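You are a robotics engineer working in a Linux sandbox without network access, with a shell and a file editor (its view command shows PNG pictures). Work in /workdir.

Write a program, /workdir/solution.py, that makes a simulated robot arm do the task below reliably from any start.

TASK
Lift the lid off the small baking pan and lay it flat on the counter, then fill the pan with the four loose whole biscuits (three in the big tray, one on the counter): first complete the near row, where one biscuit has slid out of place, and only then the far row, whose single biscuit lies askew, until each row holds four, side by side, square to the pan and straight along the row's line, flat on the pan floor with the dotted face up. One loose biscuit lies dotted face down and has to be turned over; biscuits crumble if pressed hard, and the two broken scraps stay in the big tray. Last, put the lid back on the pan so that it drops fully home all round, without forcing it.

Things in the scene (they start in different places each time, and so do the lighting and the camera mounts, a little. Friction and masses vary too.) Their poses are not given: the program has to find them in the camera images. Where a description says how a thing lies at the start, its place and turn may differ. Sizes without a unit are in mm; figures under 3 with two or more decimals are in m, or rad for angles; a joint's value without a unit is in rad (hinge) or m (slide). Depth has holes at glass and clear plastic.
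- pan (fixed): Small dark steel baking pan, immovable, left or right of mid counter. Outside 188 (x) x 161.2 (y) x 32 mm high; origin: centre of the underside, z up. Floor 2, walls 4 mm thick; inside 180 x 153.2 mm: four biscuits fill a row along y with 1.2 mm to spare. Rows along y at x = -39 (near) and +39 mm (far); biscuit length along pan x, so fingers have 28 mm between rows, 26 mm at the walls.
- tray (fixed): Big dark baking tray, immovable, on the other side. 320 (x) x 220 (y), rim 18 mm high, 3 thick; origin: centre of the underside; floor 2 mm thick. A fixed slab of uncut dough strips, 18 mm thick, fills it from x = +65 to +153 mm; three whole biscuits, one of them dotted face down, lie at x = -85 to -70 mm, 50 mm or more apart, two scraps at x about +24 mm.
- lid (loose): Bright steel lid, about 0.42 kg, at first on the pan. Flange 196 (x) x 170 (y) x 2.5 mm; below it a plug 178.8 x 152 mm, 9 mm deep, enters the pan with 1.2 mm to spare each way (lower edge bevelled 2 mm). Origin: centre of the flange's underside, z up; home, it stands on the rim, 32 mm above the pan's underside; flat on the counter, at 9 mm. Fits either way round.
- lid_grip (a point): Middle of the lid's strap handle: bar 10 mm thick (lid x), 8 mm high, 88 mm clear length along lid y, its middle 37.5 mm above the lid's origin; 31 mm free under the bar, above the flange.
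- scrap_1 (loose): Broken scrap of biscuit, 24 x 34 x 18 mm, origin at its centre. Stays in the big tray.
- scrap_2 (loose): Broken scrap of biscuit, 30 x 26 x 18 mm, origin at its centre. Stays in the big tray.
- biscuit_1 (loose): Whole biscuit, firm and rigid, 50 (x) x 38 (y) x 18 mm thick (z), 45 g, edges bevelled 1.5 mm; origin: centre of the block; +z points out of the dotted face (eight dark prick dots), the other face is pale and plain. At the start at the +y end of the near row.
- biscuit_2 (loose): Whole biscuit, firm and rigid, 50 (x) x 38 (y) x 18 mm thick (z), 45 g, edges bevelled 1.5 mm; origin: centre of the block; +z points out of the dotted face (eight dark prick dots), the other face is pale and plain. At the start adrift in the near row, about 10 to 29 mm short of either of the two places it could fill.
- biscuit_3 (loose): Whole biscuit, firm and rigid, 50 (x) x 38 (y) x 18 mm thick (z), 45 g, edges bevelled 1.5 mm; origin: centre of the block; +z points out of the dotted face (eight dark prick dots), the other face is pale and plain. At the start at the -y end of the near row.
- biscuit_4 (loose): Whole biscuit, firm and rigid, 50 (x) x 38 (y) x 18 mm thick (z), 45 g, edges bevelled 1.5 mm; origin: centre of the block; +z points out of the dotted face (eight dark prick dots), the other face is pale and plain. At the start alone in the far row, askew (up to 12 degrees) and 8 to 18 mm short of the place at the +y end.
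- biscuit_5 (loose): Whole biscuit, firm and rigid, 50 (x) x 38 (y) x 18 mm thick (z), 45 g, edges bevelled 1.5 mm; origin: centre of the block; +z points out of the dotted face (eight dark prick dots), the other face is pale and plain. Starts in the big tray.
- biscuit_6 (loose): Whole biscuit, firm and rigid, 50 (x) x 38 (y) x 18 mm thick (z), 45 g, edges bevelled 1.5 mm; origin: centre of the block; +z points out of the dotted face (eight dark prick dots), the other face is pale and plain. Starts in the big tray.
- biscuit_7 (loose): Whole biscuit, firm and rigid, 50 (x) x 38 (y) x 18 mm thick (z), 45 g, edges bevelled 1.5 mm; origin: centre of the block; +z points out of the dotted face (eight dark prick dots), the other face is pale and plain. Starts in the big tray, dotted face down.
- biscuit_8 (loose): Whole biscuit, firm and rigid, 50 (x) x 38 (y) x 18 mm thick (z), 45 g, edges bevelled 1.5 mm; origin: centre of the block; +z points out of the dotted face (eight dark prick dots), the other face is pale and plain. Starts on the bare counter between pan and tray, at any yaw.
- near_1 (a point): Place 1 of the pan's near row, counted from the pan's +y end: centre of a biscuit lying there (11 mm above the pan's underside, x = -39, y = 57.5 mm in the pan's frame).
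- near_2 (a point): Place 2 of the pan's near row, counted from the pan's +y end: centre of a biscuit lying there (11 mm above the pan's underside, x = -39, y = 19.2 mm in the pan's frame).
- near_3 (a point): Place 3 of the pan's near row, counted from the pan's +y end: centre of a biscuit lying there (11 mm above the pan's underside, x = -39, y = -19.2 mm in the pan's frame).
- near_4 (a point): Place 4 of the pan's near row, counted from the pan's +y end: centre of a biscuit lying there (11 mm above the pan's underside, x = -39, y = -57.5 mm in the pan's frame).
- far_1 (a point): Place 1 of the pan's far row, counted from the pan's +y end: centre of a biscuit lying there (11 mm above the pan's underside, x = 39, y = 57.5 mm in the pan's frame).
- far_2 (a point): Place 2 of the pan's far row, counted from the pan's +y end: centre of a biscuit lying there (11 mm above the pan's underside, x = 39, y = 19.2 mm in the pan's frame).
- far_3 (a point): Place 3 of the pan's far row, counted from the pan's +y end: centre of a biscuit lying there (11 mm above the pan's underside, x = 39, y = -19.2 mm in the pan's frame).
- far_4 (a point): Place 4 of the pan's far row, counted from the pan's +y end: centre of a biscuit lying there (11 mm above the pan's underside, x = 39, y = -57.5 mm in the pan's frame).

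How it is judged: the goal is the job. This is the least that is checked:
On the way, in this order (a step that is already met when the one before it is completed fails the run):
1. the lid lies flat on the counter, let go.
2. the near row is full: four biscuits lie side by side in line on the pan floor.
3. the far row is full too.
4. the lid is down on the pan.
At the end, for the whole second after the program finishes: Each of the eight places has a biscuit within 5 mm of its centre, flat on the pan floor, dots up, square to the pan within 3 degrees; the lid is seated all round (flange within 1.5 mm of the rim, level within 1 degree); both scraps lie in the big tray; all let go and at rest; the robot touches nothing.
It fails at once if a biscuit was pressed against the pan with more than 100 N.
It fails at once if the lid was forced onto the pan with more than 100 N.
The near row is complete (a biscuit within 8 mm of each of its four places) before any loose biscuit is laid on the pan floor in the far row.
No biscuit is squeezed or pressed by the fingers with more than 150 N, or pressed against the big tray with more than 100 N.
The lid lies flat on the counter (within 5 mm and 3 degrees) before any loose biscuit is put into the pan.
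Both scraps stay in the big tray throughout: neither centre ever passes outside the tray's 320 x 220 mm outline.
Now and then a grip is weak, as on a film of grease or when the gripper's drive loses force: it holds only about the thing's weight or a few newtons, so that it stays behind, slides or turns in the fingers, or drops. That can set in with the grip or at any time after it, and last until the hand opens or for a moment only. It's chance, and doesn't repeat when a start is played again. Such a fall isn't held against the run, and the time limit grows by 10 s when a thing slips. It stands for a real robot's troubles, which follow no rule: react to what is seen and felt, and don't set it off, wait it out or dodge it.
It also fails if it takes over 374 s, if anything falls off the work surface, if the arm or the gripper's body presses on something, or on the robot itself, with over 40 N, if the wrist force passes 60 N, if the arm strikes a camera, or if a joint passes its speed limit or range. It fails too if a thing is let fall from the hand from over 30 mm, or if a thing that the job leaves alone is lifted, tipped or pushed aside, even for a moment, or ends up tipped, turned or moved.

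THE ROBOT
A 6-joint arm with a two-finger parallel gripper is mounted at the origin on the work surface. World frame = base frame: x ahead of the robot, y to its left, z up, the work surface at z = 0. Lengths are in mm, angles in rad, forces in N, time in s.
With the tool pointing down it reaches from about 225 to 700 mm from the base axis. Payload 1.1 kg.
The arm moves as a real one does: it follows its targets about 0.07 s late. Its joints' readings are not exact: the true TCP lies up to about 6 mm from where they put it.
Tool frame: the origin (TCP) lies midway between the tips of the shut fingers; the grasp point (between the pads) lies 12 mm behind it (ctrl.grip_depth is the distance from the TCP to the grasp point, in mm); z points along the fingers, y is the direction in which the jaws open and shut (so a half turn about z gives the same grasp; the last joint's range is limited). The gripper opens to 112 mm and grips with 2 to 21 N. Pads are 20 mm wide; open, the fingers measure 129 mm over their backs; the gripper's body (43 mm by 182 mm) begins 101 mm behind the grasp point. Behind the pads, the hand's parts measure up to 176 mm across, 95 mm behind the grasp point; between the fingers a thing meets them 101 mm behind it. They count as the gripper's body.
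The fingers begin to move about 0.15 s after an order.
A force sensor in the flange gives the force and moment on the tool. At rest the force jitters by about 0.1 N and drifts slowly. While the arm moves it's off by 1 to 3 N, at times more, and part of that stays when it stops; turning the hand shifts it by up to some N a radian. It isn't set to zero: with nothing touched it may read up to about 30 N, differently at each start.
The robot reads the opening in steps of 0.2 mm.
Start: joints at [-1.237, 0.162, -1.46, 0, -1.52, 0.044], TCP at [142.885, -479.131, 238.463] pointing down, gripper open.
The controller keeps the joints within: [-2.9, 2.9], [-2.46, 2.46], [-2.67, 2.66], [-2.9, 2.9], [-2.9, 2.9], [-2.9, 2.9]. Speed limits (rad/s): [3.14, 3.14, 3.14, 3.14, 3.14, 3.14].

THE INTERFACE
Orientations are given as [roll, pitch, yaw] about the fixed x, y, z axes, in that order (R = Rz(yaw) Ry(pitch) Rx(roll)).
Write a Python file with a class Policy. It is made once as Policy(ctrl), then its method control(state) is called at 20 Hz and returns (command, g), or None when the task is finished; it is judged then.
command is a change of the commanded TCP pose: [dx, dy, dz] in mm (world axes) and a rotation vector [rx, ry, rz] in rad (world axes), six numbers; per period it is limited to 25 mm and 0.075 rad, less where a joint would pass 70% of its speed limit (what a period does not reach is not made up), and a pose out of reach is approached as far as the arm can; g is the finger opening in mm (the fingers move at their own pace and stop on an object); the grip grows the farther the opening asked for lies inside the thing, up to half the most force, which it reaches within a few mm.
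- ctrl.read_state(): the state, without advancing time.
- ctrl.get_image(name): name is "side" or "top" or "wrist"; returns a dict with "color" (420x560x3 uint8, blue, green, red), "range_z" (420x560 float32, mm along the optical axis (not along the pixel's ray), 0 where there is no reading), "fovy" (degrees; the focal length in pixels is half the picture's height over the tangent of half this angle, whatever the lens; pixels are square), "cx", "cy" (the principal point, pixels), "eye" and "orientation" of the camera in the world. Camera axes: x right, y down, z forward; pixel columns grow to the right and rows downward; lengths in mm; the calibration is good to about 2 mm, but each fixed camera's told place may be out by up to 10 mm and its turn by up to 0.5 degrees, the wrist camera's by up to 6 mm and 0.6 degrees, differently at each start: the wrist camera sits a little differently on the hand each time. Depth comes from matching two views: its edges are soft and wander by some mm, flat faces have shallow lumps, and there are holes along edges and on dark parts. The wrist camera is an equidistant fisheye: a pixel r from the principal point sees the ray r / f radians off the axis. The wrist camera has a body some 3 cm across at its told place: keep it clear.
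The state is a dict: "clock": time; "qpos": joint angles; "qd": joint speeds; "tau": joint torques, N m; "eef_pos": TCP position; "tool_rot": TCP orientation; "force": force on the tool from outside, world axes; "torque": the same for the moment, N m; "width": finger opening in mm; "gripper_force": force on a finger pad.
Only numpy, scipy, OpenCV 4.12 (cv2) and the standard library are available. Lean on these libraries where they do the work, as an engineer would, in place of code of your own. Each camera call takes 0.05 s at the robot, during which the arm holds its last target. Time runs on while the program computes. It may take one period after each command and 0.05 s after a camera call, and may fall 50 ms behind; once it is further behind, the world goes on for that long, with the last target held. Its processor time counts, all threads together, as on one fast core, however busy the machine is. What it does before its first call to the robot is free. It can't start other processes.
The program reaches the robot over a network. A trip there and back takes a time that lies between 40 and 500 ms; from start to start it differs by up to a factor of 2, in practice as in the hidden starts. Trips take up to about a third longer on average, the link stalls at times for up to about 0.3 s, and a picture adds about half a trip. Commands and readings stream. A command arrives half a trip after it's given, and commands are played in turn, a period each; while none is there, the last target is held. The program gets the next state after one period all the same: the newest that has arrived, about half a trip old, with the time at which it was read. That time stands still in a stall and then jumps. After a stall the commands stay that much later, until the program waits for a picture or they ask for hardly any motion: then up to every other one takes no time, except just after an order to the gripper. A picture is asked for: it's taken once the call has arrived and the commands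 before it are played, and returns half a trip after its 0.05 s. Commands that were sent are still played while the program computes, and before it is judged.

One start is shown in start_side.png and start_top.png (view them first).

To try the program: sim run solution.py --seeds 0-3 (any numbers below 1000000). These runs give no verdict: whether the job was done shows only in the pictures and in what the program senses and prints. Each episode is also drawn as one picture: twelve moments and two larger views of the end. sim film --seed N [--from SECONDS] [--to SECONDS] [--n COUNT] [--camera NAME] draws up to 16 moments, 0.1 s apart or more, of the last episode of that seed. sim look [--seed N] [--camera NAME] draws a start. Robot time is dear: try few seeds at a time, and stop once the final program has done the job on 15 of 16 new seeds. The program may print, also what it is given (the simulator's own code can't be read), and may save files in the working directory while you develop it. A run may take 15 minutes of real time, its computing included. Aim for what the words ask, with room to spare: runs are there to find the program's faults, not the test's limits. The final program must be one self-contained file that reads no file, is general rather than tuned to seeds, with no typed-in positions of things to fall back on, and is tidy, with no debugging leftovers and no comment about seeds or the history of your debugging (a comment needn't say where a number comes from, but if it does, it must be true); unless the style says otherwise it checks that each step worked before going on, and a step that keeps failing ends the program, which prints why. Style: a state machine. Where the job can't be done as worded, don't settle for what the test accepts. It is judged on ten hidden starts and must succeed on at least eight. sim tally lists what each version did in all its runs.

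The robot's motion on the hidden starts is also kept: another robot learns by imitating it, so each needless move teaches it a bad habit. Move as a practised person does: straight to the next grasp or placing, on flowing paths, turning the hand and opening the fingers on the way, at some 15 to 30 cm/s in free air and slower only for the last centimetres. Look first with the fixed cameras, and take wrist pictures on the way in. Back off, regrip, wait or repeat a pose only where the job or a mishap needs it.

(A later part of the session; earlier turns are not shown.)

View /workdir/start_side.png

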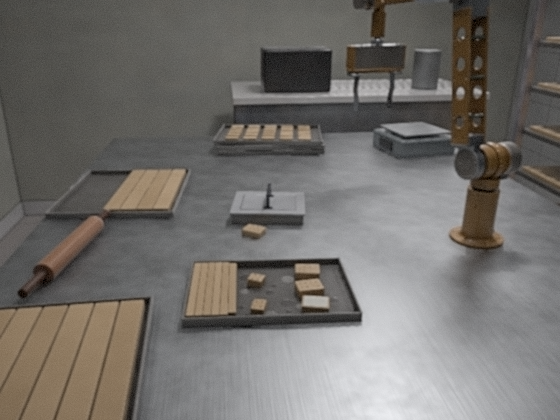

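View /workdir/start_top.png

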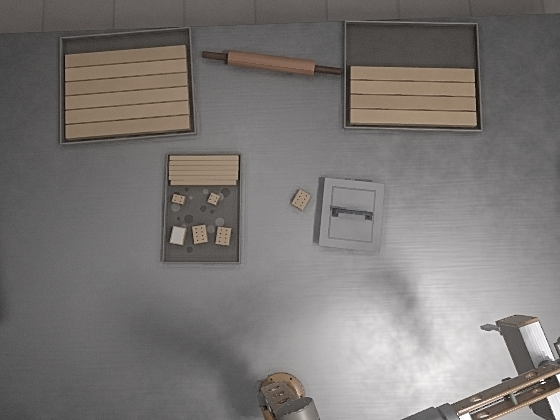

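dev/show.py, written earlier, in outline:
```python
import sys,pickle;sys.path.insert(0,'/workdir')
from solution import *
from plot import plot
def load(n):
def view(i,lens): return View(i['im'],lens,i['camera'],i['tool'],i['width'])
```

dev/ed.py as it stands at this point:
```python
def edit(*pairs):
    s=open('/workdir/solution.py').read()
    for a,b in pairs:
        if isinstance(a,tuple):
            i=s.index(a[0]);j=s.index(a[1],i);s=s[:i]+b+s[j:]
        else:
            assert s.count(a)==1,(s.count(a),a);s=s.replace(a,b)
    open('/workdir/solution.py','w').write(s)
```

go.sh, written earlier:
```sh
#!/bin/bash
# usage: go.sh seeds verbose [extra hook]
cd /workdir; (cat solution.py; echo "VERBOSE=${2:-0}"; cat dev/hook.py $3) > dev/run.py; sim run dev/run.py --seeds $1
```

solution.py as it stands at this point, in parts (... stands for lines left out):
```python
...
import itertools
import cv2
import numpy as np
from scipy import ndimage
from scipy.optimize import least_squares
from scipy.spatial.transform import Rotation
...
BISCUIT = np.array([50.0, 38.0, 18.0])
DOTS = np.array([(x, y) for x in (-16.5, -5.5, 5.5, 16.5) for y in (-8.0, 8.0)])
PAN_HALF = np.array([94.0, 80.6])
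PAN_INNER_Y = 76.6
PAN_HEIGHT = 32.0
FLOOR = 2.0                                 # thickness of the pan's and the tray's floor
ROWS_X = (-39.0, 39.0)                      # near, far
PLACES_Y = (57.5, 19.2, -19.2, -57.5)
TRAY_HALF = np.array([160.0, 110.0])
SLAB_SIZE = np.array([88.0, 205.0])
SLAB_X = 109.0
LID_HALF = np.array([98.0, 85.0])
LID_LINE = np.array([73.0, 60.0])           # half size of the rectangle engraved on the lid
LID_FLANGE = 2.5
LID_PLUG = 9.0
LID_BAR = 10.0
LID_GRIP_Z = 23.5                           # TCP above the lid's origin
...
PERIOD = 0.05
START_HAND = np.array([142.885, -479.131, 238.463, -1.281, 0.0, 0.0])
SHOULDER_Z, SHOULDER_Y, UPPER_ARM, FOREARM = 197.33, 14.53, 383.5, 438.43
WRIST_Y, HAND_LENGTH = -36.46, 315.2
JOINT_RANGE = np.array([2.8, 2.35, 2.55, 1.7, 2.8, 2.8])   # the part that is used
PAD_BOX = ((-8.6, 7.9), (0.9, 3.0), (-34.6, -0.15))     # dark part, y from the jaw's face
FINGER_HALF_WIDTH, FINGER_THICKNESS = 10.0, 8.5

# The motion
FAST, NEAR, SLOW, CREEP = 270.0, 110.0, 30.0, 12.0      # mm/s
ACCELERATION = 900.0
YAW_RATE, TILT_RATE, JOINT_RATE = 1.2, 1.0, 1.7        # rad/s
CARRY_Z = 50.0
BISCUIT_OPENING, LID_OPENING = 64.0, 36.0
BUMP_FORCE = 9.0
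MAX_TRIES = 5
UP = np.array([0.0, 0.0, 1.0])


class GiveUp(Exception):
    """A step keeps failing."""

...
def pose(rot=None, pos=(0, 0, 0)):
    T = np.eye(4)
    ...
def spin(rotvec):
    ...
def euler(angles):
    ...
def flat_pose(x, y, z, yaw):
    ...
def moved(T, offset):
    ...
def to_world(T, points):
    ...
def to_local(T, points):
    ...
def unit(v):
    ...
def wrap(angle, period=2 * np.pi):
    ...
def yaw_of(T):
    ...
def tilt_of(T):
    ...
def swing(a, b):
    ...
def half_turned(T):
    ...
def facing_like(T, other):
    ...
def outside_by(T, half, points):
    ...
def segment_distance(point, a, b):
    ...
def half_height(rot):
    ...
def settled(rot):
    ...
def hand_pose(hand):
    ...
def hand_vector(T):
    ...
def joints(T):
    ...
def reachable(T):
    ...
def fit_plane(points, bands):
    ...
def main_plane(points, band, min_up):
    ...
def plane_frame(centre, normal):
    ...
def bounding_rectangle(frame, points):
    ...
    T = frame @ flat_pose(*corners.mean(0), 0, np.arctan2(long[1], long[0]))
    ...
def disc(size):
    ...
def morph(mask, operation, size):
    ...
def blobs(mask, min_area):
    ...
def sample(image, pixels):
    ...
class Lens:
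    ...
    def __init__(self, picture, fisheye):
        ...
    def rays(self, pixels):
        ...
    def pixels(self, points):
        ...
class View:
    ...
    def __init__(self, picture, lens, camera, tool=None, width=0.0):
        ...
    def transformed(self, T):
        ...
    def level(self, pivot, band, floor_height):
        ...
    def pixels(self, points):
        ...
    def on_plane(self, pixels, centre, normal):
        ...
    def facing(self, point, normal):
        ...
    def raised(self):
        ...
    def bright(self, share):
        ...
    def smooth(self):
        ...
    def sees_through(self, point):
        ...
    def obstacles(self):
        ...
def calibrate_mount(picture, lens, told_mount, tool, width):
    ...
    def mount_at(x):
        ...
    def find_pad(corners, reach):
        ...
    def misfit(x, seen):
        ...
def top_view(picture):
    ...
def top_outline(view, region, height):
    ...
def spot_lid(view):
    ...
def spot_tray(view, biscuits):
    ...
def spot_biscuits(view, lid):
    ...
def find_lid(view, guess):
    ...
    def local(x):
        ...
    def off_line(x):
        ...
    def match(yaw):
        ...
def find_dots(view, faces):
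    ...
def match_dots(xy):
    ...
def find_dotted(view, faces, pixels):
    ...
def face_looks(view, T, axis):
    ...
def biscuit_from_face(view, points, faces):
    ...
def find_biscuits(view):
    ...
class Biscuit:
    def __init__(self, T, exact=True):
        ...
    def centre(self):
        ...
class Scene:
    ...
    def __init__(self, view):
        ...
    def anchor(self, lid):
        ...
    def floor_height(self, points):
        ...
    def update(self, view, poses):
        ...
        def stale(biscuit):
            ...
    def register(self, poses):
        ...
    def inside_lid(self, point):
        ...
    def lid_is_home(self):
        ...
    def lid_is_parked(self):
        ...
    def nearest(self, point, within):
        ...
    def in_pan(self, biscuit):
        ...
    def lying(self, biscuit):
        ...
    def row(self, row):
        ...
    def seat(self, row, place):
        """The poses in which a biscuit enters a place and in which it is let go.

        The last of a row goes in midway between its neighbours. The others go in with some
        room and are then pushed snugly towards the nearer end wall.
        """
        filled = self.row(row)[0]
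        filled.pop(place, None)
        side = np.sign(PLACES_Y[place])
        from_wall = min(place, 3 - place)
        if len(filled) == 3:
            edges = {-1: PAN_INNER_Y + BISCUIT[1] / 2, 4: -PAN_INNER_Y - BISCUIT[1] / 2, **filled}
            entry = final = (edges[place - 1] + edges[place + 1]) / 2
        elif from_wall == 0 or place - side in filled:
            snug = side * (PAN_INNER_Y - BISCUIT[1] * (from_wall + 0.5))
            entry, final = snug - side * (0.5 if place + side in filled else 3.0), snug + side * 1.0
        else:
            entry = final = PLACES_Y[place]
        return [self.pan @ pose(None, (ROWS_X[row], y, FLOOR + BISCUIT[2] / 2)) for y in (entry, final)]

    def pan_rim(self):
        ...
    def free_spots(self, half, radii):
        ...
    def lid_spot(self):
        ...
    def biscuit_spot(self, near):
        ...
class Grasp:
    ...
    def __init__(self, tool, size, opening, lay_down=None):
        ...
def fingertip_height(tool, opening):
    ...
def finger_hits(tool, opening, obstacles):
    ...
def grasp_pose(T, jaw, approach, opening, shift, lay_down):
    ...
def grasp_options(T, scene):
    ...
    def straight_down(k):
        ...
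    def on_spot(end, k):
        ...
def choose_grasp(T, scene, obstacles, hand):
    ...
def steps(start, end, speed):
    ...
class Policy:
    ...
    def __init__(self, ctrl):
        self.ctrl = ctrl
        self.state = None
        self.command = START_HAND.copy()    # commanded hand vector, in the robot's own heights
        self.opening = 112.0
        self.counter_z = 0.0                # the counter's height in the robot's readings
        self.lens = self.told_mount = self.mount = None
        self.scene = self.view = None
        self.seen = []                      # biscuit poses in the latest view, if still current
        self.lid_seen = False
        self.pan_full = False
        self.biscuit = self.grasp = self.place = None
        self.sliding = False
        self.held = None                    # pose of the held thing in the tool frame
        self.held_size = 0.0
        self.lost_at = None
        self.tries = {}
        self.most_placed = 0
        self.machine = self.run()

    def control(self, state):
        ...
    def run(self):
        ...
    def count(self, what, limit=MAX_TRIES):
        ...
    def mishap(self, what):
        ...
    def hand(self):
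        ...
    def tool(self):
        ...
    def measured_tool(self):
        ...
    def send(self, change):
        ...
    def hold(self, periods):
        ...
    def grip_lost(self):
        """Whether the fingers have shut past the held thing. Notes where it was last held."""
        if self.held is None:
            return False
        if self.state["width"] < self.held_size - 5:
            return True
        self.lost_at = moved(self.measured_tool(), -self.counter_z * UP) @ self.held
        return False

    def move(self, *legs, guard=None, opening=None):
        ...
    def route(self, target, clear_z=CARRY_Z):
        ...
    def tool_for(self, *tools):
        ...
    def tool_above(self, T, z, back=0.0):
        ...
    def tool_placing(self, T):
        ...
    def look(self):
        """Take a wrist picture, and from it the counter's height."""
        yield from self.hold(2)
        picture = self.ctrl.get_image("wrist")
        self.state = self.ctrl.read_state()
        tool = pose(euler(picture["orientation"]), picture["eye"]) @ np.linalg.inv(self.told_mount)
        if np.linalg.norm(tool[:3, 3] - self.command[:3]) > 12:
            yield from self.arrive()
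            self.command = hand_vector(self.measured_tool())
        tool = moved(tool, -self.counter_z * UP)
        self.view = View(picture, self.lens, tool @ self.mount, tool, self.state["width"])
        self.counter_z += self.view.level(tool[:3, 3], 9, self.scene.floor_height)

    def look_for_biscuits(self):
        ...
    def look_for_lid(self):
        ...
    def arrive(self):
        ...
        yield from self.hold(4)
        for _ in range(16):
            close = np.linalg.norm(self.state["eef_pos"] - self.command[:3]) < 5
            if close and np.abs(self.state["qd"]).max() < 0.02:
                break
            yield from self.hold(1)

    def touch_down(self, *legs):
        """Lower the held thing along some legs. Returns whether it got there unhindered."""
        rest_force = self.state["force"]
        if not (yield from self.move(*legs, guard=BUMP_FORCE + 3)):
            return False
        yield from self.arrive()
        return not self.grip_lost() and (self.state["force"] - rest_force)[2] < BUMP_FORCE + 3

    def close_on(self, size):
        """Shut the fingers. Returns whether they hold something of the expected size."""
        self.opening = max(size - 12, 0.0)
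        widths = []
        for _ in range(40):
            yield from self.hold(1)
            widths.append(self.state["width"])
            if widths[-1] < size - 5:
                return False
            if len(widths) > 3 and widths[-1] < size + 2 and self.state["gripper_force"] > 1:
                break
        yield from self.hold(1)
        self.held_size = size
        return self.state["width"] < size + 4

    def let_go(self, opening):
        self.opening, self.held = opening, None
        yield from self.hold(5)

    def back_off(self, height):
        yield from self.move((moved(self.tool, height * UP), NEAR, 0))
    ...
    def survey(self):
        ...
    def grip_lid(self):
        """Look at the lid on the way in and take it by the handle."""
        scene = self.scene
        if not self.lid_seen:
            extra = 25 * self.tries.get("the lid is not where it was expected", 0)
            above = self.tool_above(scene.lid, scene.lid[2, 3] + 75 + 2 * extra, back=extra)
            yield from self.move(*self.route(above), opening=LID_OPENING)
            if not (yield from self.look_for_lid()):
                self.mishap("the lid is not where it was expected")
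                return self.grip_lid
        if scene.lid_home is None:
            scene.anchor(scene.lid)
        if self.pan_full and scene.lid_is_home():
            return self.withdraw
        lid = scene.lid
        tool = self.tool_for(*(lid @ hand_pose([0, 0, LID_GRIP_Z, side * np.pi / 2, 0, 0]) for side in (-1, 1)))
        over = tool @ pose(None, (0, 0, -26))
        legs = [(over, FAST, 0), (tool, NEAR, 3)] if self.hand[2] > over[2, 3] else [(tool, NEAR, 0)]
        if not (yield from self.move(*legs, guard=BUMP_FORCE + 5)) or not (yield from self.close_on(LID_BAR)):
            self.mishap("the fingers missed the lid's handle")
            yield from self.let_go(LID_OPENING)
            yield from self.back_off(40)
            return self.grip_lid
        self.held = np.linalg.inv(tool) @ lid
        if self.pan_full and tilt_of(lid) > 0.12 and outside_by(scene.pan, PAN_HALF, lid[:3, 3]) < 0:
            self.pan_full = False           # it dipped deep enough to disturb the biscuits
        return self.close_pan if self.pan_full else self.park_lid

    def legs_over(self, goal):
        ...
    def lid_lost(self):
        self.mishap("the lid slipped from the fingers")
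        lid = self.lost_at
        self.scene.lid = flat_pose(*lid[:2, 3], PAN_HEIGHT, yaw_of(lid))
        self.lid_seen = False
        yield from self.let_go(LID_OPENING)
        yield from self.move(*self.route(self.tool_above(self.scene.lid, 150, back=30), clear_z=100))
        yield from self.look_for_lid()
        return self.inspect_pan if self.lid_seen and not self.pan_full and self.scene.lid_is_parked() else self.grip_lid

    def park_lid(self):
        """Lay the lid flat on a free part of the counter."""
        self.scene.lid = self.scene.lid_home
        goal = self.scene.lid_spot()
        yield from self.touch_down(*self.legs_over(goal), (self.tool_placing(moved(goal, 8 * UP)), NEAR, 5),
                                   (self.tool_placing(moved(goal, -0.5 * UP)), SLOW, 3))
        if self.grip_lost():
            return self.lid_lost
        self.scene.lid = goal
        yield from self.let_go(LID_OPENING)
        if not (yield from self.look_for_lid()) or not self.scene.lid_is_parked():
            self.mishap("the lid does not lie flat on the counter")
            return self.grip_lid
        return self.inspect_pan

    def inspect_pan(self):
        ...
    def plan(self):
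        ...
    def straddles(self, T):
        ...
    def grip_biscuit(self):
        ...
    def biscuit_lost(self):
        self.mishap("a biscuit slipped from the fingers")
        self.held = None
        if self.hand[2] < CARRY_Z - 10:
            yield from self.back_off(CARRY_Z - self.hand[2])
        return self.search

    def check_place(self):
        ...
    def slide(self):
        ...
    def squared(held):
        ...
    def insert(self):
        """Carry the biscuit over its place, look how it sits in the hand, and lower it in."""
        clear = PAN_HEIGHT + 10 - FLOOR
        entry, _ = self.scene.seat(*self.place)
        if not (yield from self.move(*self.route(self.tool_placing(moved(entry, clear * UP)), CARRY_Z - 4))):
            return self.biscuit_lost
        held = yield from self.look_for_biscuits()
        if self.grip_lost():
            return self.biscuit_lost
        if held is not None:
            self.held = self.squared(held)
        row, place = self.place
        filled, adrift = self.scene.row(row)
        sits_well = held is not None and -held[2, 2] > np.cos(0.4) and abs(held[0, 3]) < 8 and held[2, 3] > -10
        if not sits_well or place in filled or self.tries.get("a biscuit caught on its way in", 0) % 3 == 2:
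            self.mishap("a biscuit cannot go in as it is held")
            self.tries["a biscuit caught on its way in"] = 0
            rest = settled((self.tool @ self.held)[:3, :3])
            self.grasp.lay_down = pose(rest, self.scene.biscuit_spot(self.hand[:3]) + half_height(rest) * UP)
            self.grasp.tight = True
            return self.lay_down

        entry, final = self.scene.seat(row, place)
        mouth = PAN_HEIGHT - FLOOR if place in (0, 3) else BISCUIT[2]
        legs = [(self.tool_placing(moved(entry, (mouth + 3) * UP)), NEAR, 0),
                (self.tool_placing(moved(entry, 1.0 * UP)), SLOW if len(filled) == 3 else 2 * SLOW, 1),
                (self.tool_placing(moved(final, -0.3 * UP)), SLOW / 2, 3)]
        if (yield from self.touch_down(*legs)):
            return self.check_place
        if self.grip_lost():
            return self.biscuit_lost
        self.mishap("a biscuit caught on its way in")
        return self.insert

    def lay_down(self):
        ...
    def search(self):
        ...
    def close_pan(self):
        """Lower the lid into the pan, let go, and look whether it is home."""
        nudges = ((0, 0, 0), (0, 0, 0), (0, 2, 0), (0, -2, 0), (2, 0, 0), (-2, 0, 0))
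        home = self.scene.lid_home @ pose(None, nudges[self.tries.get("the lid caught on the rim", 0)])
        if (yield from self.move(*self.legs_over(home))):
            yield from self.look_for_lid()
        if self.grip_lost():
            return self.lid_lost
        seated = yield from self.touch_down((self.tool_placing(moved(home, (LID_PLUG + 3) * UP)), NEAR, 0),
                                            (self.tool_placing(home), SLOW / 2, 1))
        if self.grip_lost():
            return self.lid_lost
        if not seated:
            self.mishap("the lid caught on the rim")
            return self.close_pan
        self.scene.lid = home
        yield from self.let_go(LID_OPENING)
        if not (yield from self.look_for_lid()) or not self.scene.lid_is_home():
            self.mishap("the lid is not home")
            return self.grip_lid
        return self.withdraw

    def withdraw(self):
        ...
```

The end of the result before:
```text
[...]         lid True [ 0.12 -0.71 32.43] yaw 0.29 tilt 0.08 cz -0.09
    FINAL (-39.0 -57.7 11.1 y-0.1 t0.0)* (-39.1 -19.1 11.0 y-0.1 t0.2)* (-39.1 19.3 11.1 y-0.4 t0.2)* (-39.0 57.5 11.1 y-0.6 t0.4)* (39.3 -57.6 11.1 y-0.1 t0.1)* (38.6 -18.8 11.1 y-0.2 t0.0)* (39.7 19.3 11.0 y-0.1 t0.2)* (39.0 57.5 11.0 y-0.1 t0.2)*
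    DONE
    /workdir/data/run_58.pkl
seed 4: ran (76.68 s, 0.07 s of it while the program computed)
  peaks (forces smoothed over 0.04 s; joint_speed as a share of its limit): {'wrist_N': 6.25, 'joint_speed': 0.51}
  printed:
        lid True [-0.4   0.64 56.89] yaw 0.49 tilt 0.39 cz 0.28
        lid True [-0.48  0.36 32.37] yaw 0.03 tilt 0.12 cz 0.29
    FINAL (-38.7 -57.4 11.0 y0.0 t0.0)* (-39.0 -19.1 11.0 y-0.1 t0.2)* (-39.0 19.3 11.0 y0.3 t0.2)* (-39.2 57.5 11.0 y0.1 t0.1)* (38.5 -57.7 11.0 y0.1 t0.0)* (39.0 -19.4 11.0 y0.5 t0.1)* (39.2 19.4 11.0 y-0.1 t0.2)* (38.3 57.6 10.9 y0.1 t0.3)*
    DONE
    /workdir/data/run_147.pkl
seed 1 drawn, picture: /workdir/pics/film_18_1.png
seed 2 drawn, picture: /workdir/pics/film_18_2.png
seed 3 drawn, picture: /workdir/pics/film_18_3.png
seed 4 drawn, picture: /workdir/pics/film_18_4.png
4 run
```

```bash
cd /workdir; cat > dev/t6.py <<'E'
from show import *
log,W,lens=load(sys.argv[1])
for i in W: print('%.1f'%i['t'],i['step'],i['tool'][:3,3]+i['cz']*UP-log[i['k']-1][1][:3], log[i['k']][0]['eef_pos']-log[i['k']-1][1][:3])
L=[l for l in log if 29<l[0]['clock']<48];P=np.array([l[0]['eef_pos'] for l in L]);C=np.array([l[1][:3] for l in L]);t=np.arange(len(L))*.05
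c=C[-1]
plot('data/b.png',t,[('x',np.clip(np.c_[P[:,0],C[:,0]]-c[0],-30,30)),('y',np.clip(np.c_[P[:,1],C[:,1]]-c[1],-90,10)),('z',np.c_[P[:,2],C[:,2]]),('F',[l[0]['force']-L[0][0]['force'] for l in L]),('w',[[l[0]['width'],l[2]] for l in L])])
E
python3 dev/t6.py 58
```

View /workdir/data/b.png

View /workdir/pics/film_18_3.png

```text
4.9 grip_lid [-2.16  1.01  0.05] [-13.05 -17.83   3.32]
9.8 park_lid [2.85 0.89 0.88] [0.47 0.93 3.54]
11.8 inspect_pan [ 0.62 -0.59  0.2 ] [-21.36  -7.88  -1.23]
15.3 check_place [-3.18  5.8  -1.65] [ 0.3  -0.98  0.32]
17.5 grip_biscuit [-0.03 -1.62  0.33] [-0.07 19.22  0.14]
20.9 insert [-0.45  0.73  0.31] [ -0.55 -16.29   1.6 ]
23.3 check_place [-0.13 -0.07 -0.37] [0.09 0.05 0.4 ]
24.9 grip_biscuit [0.48 0.22 1.19] [-17.69  -7.52   0.15]
27.9 check_place [2.9  0.76 0.56] [-1.37 -1.15 -0.21]
30.6 grip_biscuit [ 0.89 -0.58  1.62] [ 7.04 19.63  2.34]
34.4 insert [-0.27  1.33  0.75] [ -5.66 -17.13   1.78]
36.7 check_place [-0.08 -5.89 -1.66] [0.59 1.46 0.47]
39.6 grip_biscuit [-0.63 -0.78  1.03] [ 6.02 40.59  0.56]
44.2 insert [-0.78  1.79  0.8 ] [ -4.97 -15.8    2.26]
46.5 check_place [-1.28  3.96 -1.7 ] [ 0.31 -1.69  0.47]
49.4 grip_biscuit [-2.   -0.98  0.72] [ 5.9  25.51  0.49]
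55.5 lay_down [ 0.22 -0.1   0.19] [0.14 0.06 0.1 ]
62.0 lay_down [-0.33 -2.63 -0.98] [1.48 0.62 2.58]
66.7 insert [-0.65  1.71  0.63] [ -5.22 -18.41   2.35]
69.3 check_place [-0.33  0.19 -0.52] [-0.14  0.27  0.47]
71.7 grip_lid [-0.13  0.09  0.51] [22.4  -1.78  0.29]
75.7 close_pan [ 1.68 -1.99  0.03] [-21.38  -2.3    0.54]
78.0 close_pan [1.94 0.95 0.64] [0.06 0.05 0.48]
```

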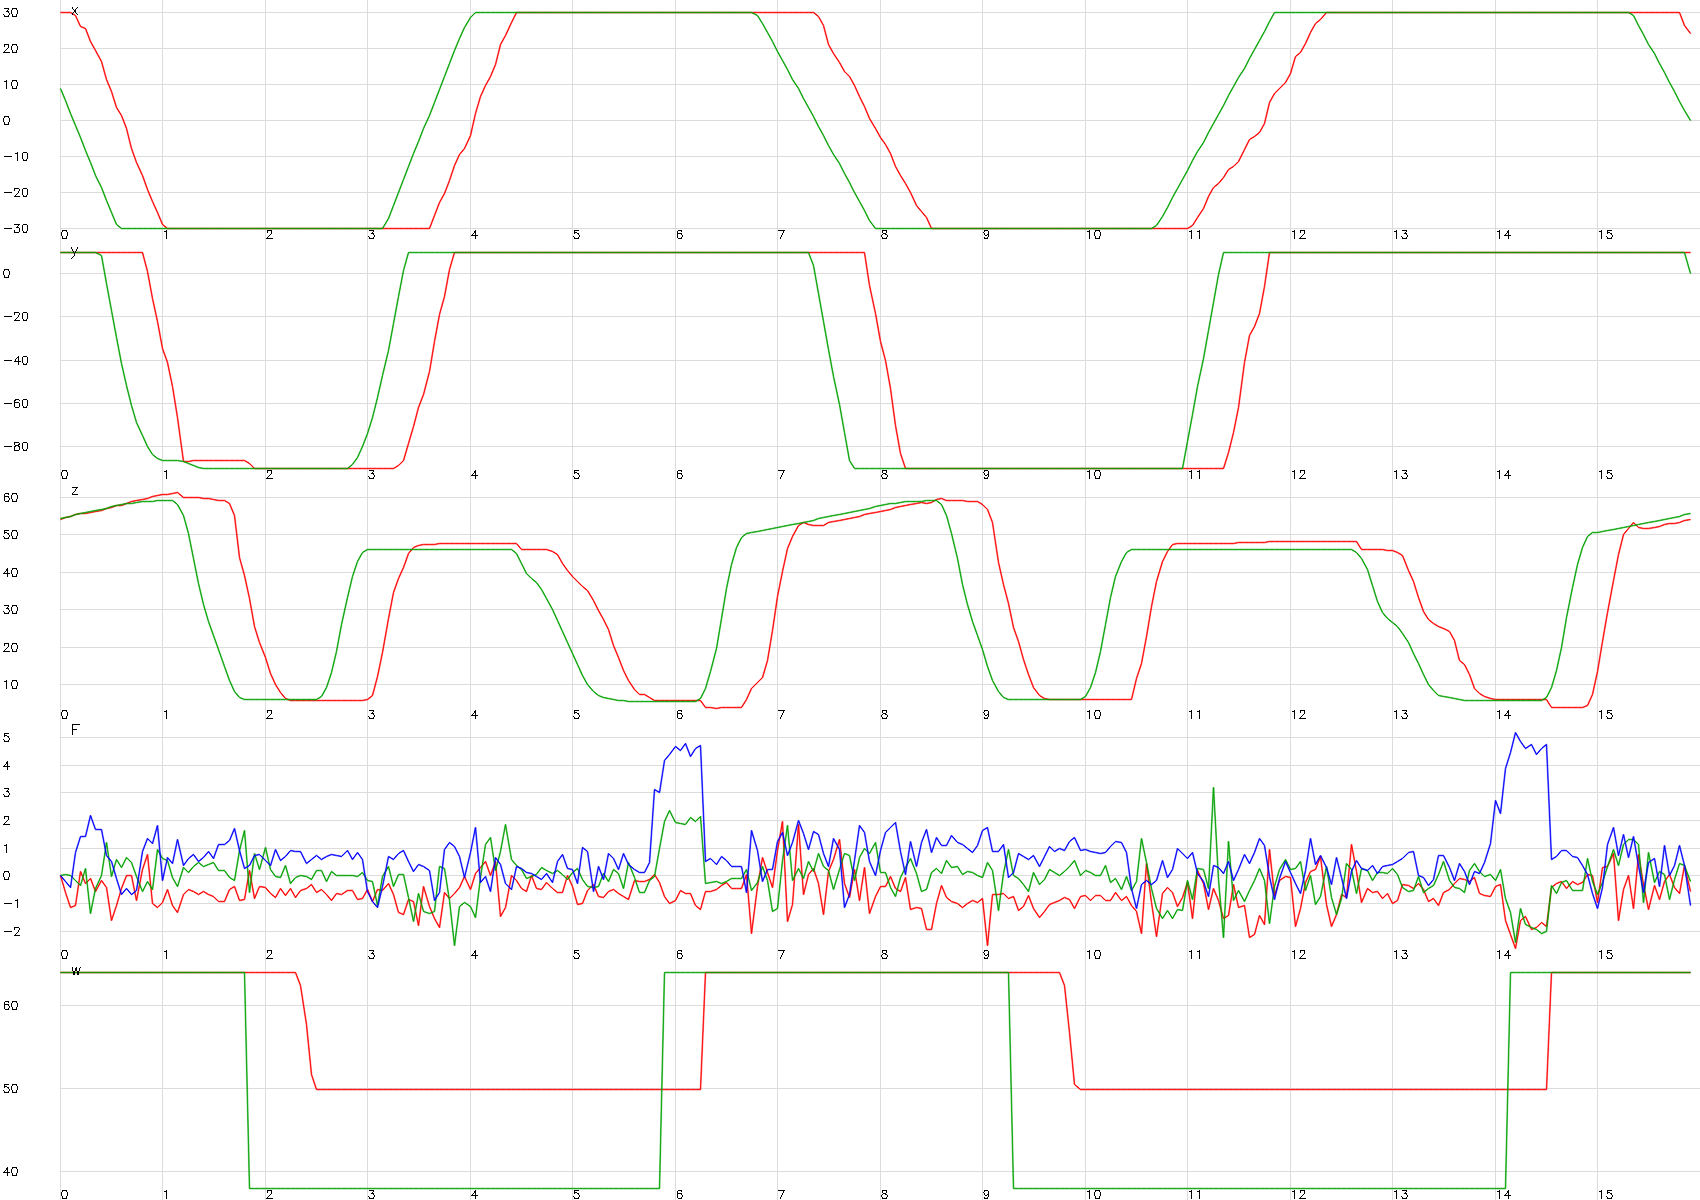

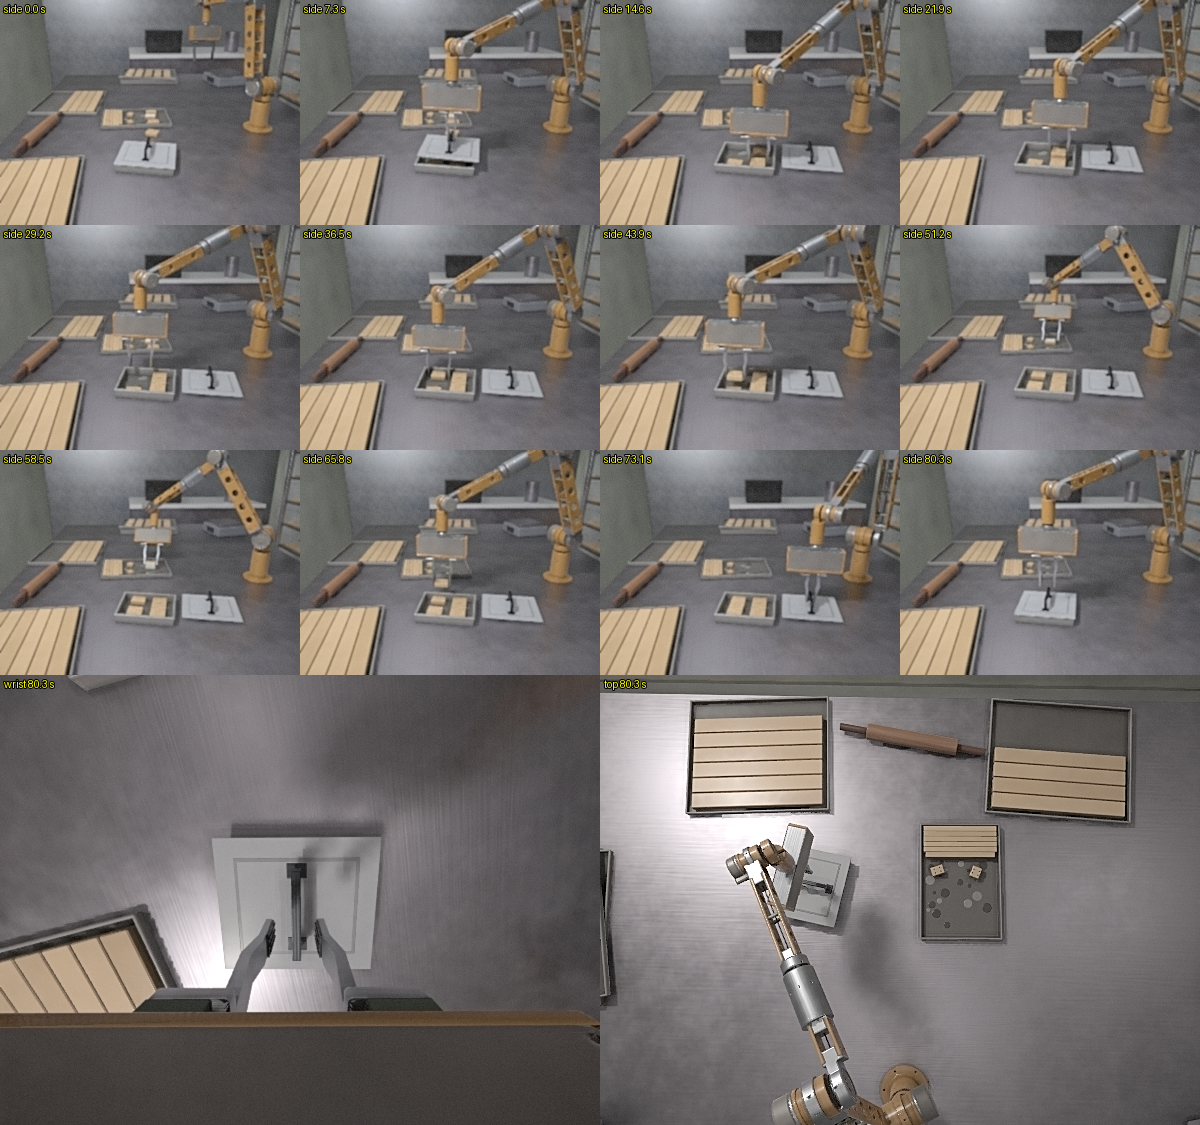

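```bash
cd /workdir; cat > dev/e4.py <<'E'
from ed import edit
edit(
("snug + side * 1.0","snug + side * 0.7"),
('''            yield from self.arrive()
            self.command = hand_vector(self.measured_tool())
''','''            yield from self.resync()
'''),
('''    def touch_down(''','''    def resync(self):
        """If the controller cut a move short, go on from where the arm is."""
        yield from self.hold(12)
        if np.linalg.norm(self.state["eef_pos"] - self.command[:3]) > 8:
            self.command = hand_vector(self.measured_tool())

    def touch_down('''),
('self.state["width"] < self.held_size - 5','self.state["width"] < self.held_size - 2'),
(("        self.opening = max(size - 12, 0.0)","    def let_go"),'''        self.opening, self.held_size = size - SQUEEZE, size
        widths = []
        for _ in range(30):
            yield from self.hold(1)
            widths.append(self.state["width"])
            stopped = len(widths) > 3 and (self.state["gripper_force"] > 1 or np.ptp(widths[-4:]) < 0.3)
            if widths[-1] < size - 2 or (stopped and widths[-1] < size + 1.5):
                break
        yield from self.hold(1)
        return -2 < self.state["width"] - size < 3

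'''),
("BUMP_FORCE = 9.0\n","SQUEEZE = 4.0                               # how far inside a thing the fingers are sent\nBUMP_FORCE = 9.0\n"),
('''        yield from self.let_go(LID_OPENING)
        yield from self.move(*self.route(self.tool_above(self.scene.lid, 150, back=30), clear_z=100))
''','''        self.held = None
        yield from self.move(*self.route(self.tool_above(self.scene.lid, 150, back=30), 100), opening=LID_OPENING)
'''),
("        self.lid_seen = False\n        self.held = None\n","        self.held = None\n"),
("self.tool_placing(moved(goal, 8 * UP)), NEAR, 5)","self.tool_placing(moved(goal, 16 * UP)), NEAR, 5)"),
("self.tool_placing(moved(goal, -0.5 * UP)), SLOW, 3)","self.tool_placing(goal), SLOW, 2)"),
('''(LID_PLUG + 3) * UP)), NEAR, 0),
                                            (self.tool_placing(home), SLOW / 2, 1))''','''(LID_PLUG + 3) * UP)), SLOW, 0),
                                            (self.tool_placing(home), SLOW / 2, 2))'''),
(("        mouth = PAN_HEIGHT - FLOOR if","        if (yield from self.touch_down(*legs))"),'''        speed = 2 * SLOW if place in (0, 3) else NEAR
        legs = [(self.tool_placing(moved(entry, (BISCUIT[2] + 3) * UP)), speed, 0),
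                (self.tool_placing(moved(entry, 1.0 * UP)), SLOW, 1),
                (self.tool_placing(final), SLOW / 2, 3)]
'''),
('''        if not sits_well or place in filled or self.tries.get("a biscuit caught on its way in", 0) % 3 == 2:
''','''        blocked = place in filled or any(abs(self.scene.lying(b)[2] - PLACES_Y[place]) < 35 for b in adrift)
        if not sits_well or blocked or self.tries.get("a biscuit caught on its way in", 0) == 2:
'''),
)
E
python3 dev/e4.py; cat > dev/inject.py <<'E'

# ---- dev: drops by opening the fingers at random moments
_Q=Policy
class Policy(_Q):
    def control(s,st):
        if not hasattr(s,'_rng'):
            s._rng=np.random.default_rng(int(abs(st['force'][0])*10)+SALT);s._was=False;s._at=None;s._open=0;s._n=0;s._done={}
        r=super().control(st)
        if r is None: return r
        h=s.held is not None
        if h and not s._was:
            s._at=None;s._n=0
            if s._rng.random()<PROB.get(s._step,0) and s._done.get(s._step,0)<MAXN:
                s._at=s._rng.random()
                dist=np.linalg.norm((s.hand[:3]-s.scene.pan[:3,3])[:2])
                T={'insert':dist/270*20+40,'lay_down':50,'slide':8,'park_lid':42,'close_pan':50}[s._step]
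                s._at=int(T*(s._at if s._step!='insert' else s._at**.6))+1
                if s._step=='insert' and not s._done.get('x'): print('gripF',st['gripper_force'],st['width']);s._done['x']=1
        s._was=h
        if h:
            s._n+=1
            if s._n==s._at:
                s._open=4;s._done[s._step]=s._done.get(s._step,0)+1
                print('%.1f >>> INJECT in'%st['clock'],s._step,s._at,to_local(s.scene.pan,s.hand[:3]))
        if s._open>0:
            s._open-=1; return r[0],max(r[1],s.held_size+2)
        return r
E
cat > dev/cfg.py <<'E'
SALT=0;MAXN=4;PROB={'insert':.6,'lay_down':.3,'park_lid':.6,'close_pan':.6}
E
cat > dev/brief.sh <<'E'
grep -v -e '^        cz' -e ' plan $' -e drawn | cut -c1-330
E
dev/go.sh 5-6 1 "dev/cfg.py dev/inject.py" > data/out.txt; sh dev/brief.sh < data/out.txt
```

```text
seed 5: ran (96.07 s, 0.61 s of it while the program computed)
  peaks (forces smoothed over 0.04 s; joint_speed as a share of its limit): {'wrist_N': 6.63, 'joint_speed': 0.5}
  printed:
    0.0 survey None
    0.0 grip_lid None
        lid True [-8.12  3.65 32.18] yaw -0.19 tilt 0.07 cz 1.96
    6.3 park_lid None
        lid True [-229.83   -1.5     9.3 ] yaw 0.07 tilt 0.08 cz 1.64
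    11.6 inspect_pan None
    13.4 grip_biscuit (0, 1)
    15.1 slide (0, 1)
    15.7 check_place (0, 1)
    16.4 grip_biscuit (0, 2)
    19.9 insert (0, 2)
    gripF 10.49981877207756 49.878
    21.4 >>> INJECT in insert 31 [-38.35 -22.29  46.  ]
    22.0 s: a biscuit cannot go in as it is held
    22.0 lay_down (0, 2)
    22.3 biscuit_lost (0, 2)
    22.3 s: a biscuit slipped from the fingers
    22.3 search (0, 2)
    23.3 grip_biscuit (0, 2)
    25.0 insert (0, 2)
    27.6 check_place (0, 2)
    28.4 grip_biscuit (1, 0)
    31.2 slide (1, 0)
    31.9 check_place (1, 0)
    32.6 grip_biscuit (1, 3)
    37.5 insert (1, 3)
    38.9 >>> INJECT in insert 30 [  28.71 -246.4    46.  ]
    39.8 biscuit_lost (1, 3)
    39.8 s: a biscuit slipped from the fingers
    39.8 search (1, 3)
    41.3 grip_biscuit (1, 3)
    42.8 insert (1, 3)
    45.9 >>> INJECT in insert 55 [ 39.01 -54.39   8.34]
    46.6 check_place (1, 3)
    47.2 grip_biscuit (1, 1)
    52.1 insert (1, 1)
    53.7 >>> INJECT in insert 32 [  41.9  -349.28   46.  ]
    54.6 biscuit_lost (1, 1)
    54.6 s: a biscuit slipped from the fingers
    54.6 search (1, 1)
    56.4 grip_biscuit (1, 1)
    57.9 insert (1, 1)
    62.3 check_place (1, 1)
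    62.9 grip_biscuit (1, 2)
    68.5 lay_down (1, 2)
    72.0 grip_biscuit (1, 2)
    74.6 lay_down (1, 2)
    78.2 grip_biscuit (1, 2)
    80.0 insert (1, 2)
    84.7 check_place (1, 2)
    85.4 grip_lid (1, 2)
        lid True [-230.86   -2.25    9.26] yaw -0.05 tilt 0.07 cz 1.92
    89.1 close_pan (1, 2)
        lid True [ 0.26 -1.34 56.06] yaw -0.15 tilt 0.42 cz 1.82
        lid True [-0.93 -1.07 32.21] yaw 0.07 tilt 0.09 cz 1.72
    93.8 withdraw (1, 2)
    FINAL (-39.3 -57.0 10.9 y0.1 t0.1)* (-39.0 -19.1 10.9 y0.2 t0.1)* (-39.5 19.1 10.9 y-0.1 t0.1)* (-38.6 56.9 10.9 y-0.1 t0.1)* (38.4 -56.9 10.9 y0.0 t0.1)* (39.6 -19.0 10.9 y-0.0 t0.3)* (39.1 18.9 11.0 y-0.1 t0.0)* (38.9 56.8 10.9 y-0.0 t0.2)*
    DONE
    /workdir/data/run_27.pkl
seed 6: ran (106.3 s, 0.76 s of it while the program computed)
  peaks (forces smoothed over 0.04 s; joint_speed as a share of its limit): {'wrist_N': 15.52, 'joint_speed': 0.47}
  printed:
    0.0 survey None
    0.0 grip_lid None
        lid True [ 6.68  3.93 32.13] yaw -1.01 tilt 0.04 cz 1.82
    4.8 park_lid None
        lid True [-229.87    0.48    9.26] yaw 0.45 tilt 0.07 cz 1.49
    8.2 inspect_pan None
    10.1 grip_biscuit (0, 1)
    11.7 slide (0, 1)
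    12.2 check_place (0, 1)
    13.0 grip_biscuit (0, 2)
    17.1 insert (0, 2)
    gripF 10.49621433019638 49.878
    18.8 >>> INJECT in insert 35 [-54.31  25.98  46.  ]
    19.7 biscuit_lost (0, 2)
    19.7 s: a biscuit slipped from the fingers
    19.7 search (0, 2)
    21.1 grip_biscuit (0, 2)
    22.9 lay_down (0, 2)
    26.2 grip_biscuit (0, 2)
    28.8 lay_down (0, 2)
    31.2 >>> INJECT in lay_down 50 [-49.93 168.85  12.41]
    32.5 grip_biscuit (0, 2)
    34.3 insert (0, 2)
    37.8 check_place (0, 2)
    38.5 grip_biscuit (1, 0)
    41.2 slide (1, 0)
    41.9 check_place (1, 0)
    42.5 grip_biscuit (1, 3)
    46.9 insert (1, 3)
    49.2 >>> INJECT in insert 48 [13.96 29.42 46.  ]
    50.5 biscuit_lost (1, 3)
    50.5 s: a biscuit slipped from the fingers
    50.5 search (1, 3)
    51.9 grip_biscuit (1, 3)
    56.4 insert (1, 3)
    58.4 >>> INJECT in insert 34 [ 38.99 -54.24  23.2 ]
    59.3 s: a biscuit caught on its way in
    59.3 insert (1, 3)
    62.1 check_place (1, 3)
    62.8 grip_biscuit (1, 1)
    67.8 insert (1, 1)
    72.4 >>> INJECT in insert 84 [38.97 16.2   8.8 ]
    73.1 check_place (1, 1)
    73.8 grip_biscuit (1, 2)
    78.8 lay_down (1, 2)
    82.3 grip_biscuit (1, 2)
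    84.9 lay_down (1, 2)
    88.3 grip_biscuit (1, 2)
    90.2 insert (1, 2)
    94.8 check_place (1, 2)
    95.5 grip_lid (1, 2)
        lid True [-230.03    0.85    9.25] yaw 0.47 tilt 0.08 cz 1.79
    99.3 close_pan (1, 2)
        lid True [ 0.06  1.48 54.2 ] yaw 0.52 tilt 1.11 cz 1.68
        lid True [-0.34  0.57 32.16] yaw 0.04 tilt 0.08 cz 1.54
    104.1 withdraw (1, 2)
    FINAL (-39.0 -57.4 10.9 y0.2 t0.2)* (-39.0 -18.7 10.9 y0.3 t0.3)* (-39.1 19.3 10.8 y-0.2 t0.1)* (-39.0 57.2 10.9 y0.0 t0.2)* (39.0 -57.5 10.9 y-0.1 t0.0)* (39.0 -19.4 10.9 y0.2 t0.1)* (38.9 18.5 10.8 y0.1 t0.2)* (39.0 56.8 10.7 y-0.1 t0.4)*
    DONE
    /workdir/data/run_64.pkl
2 run
```

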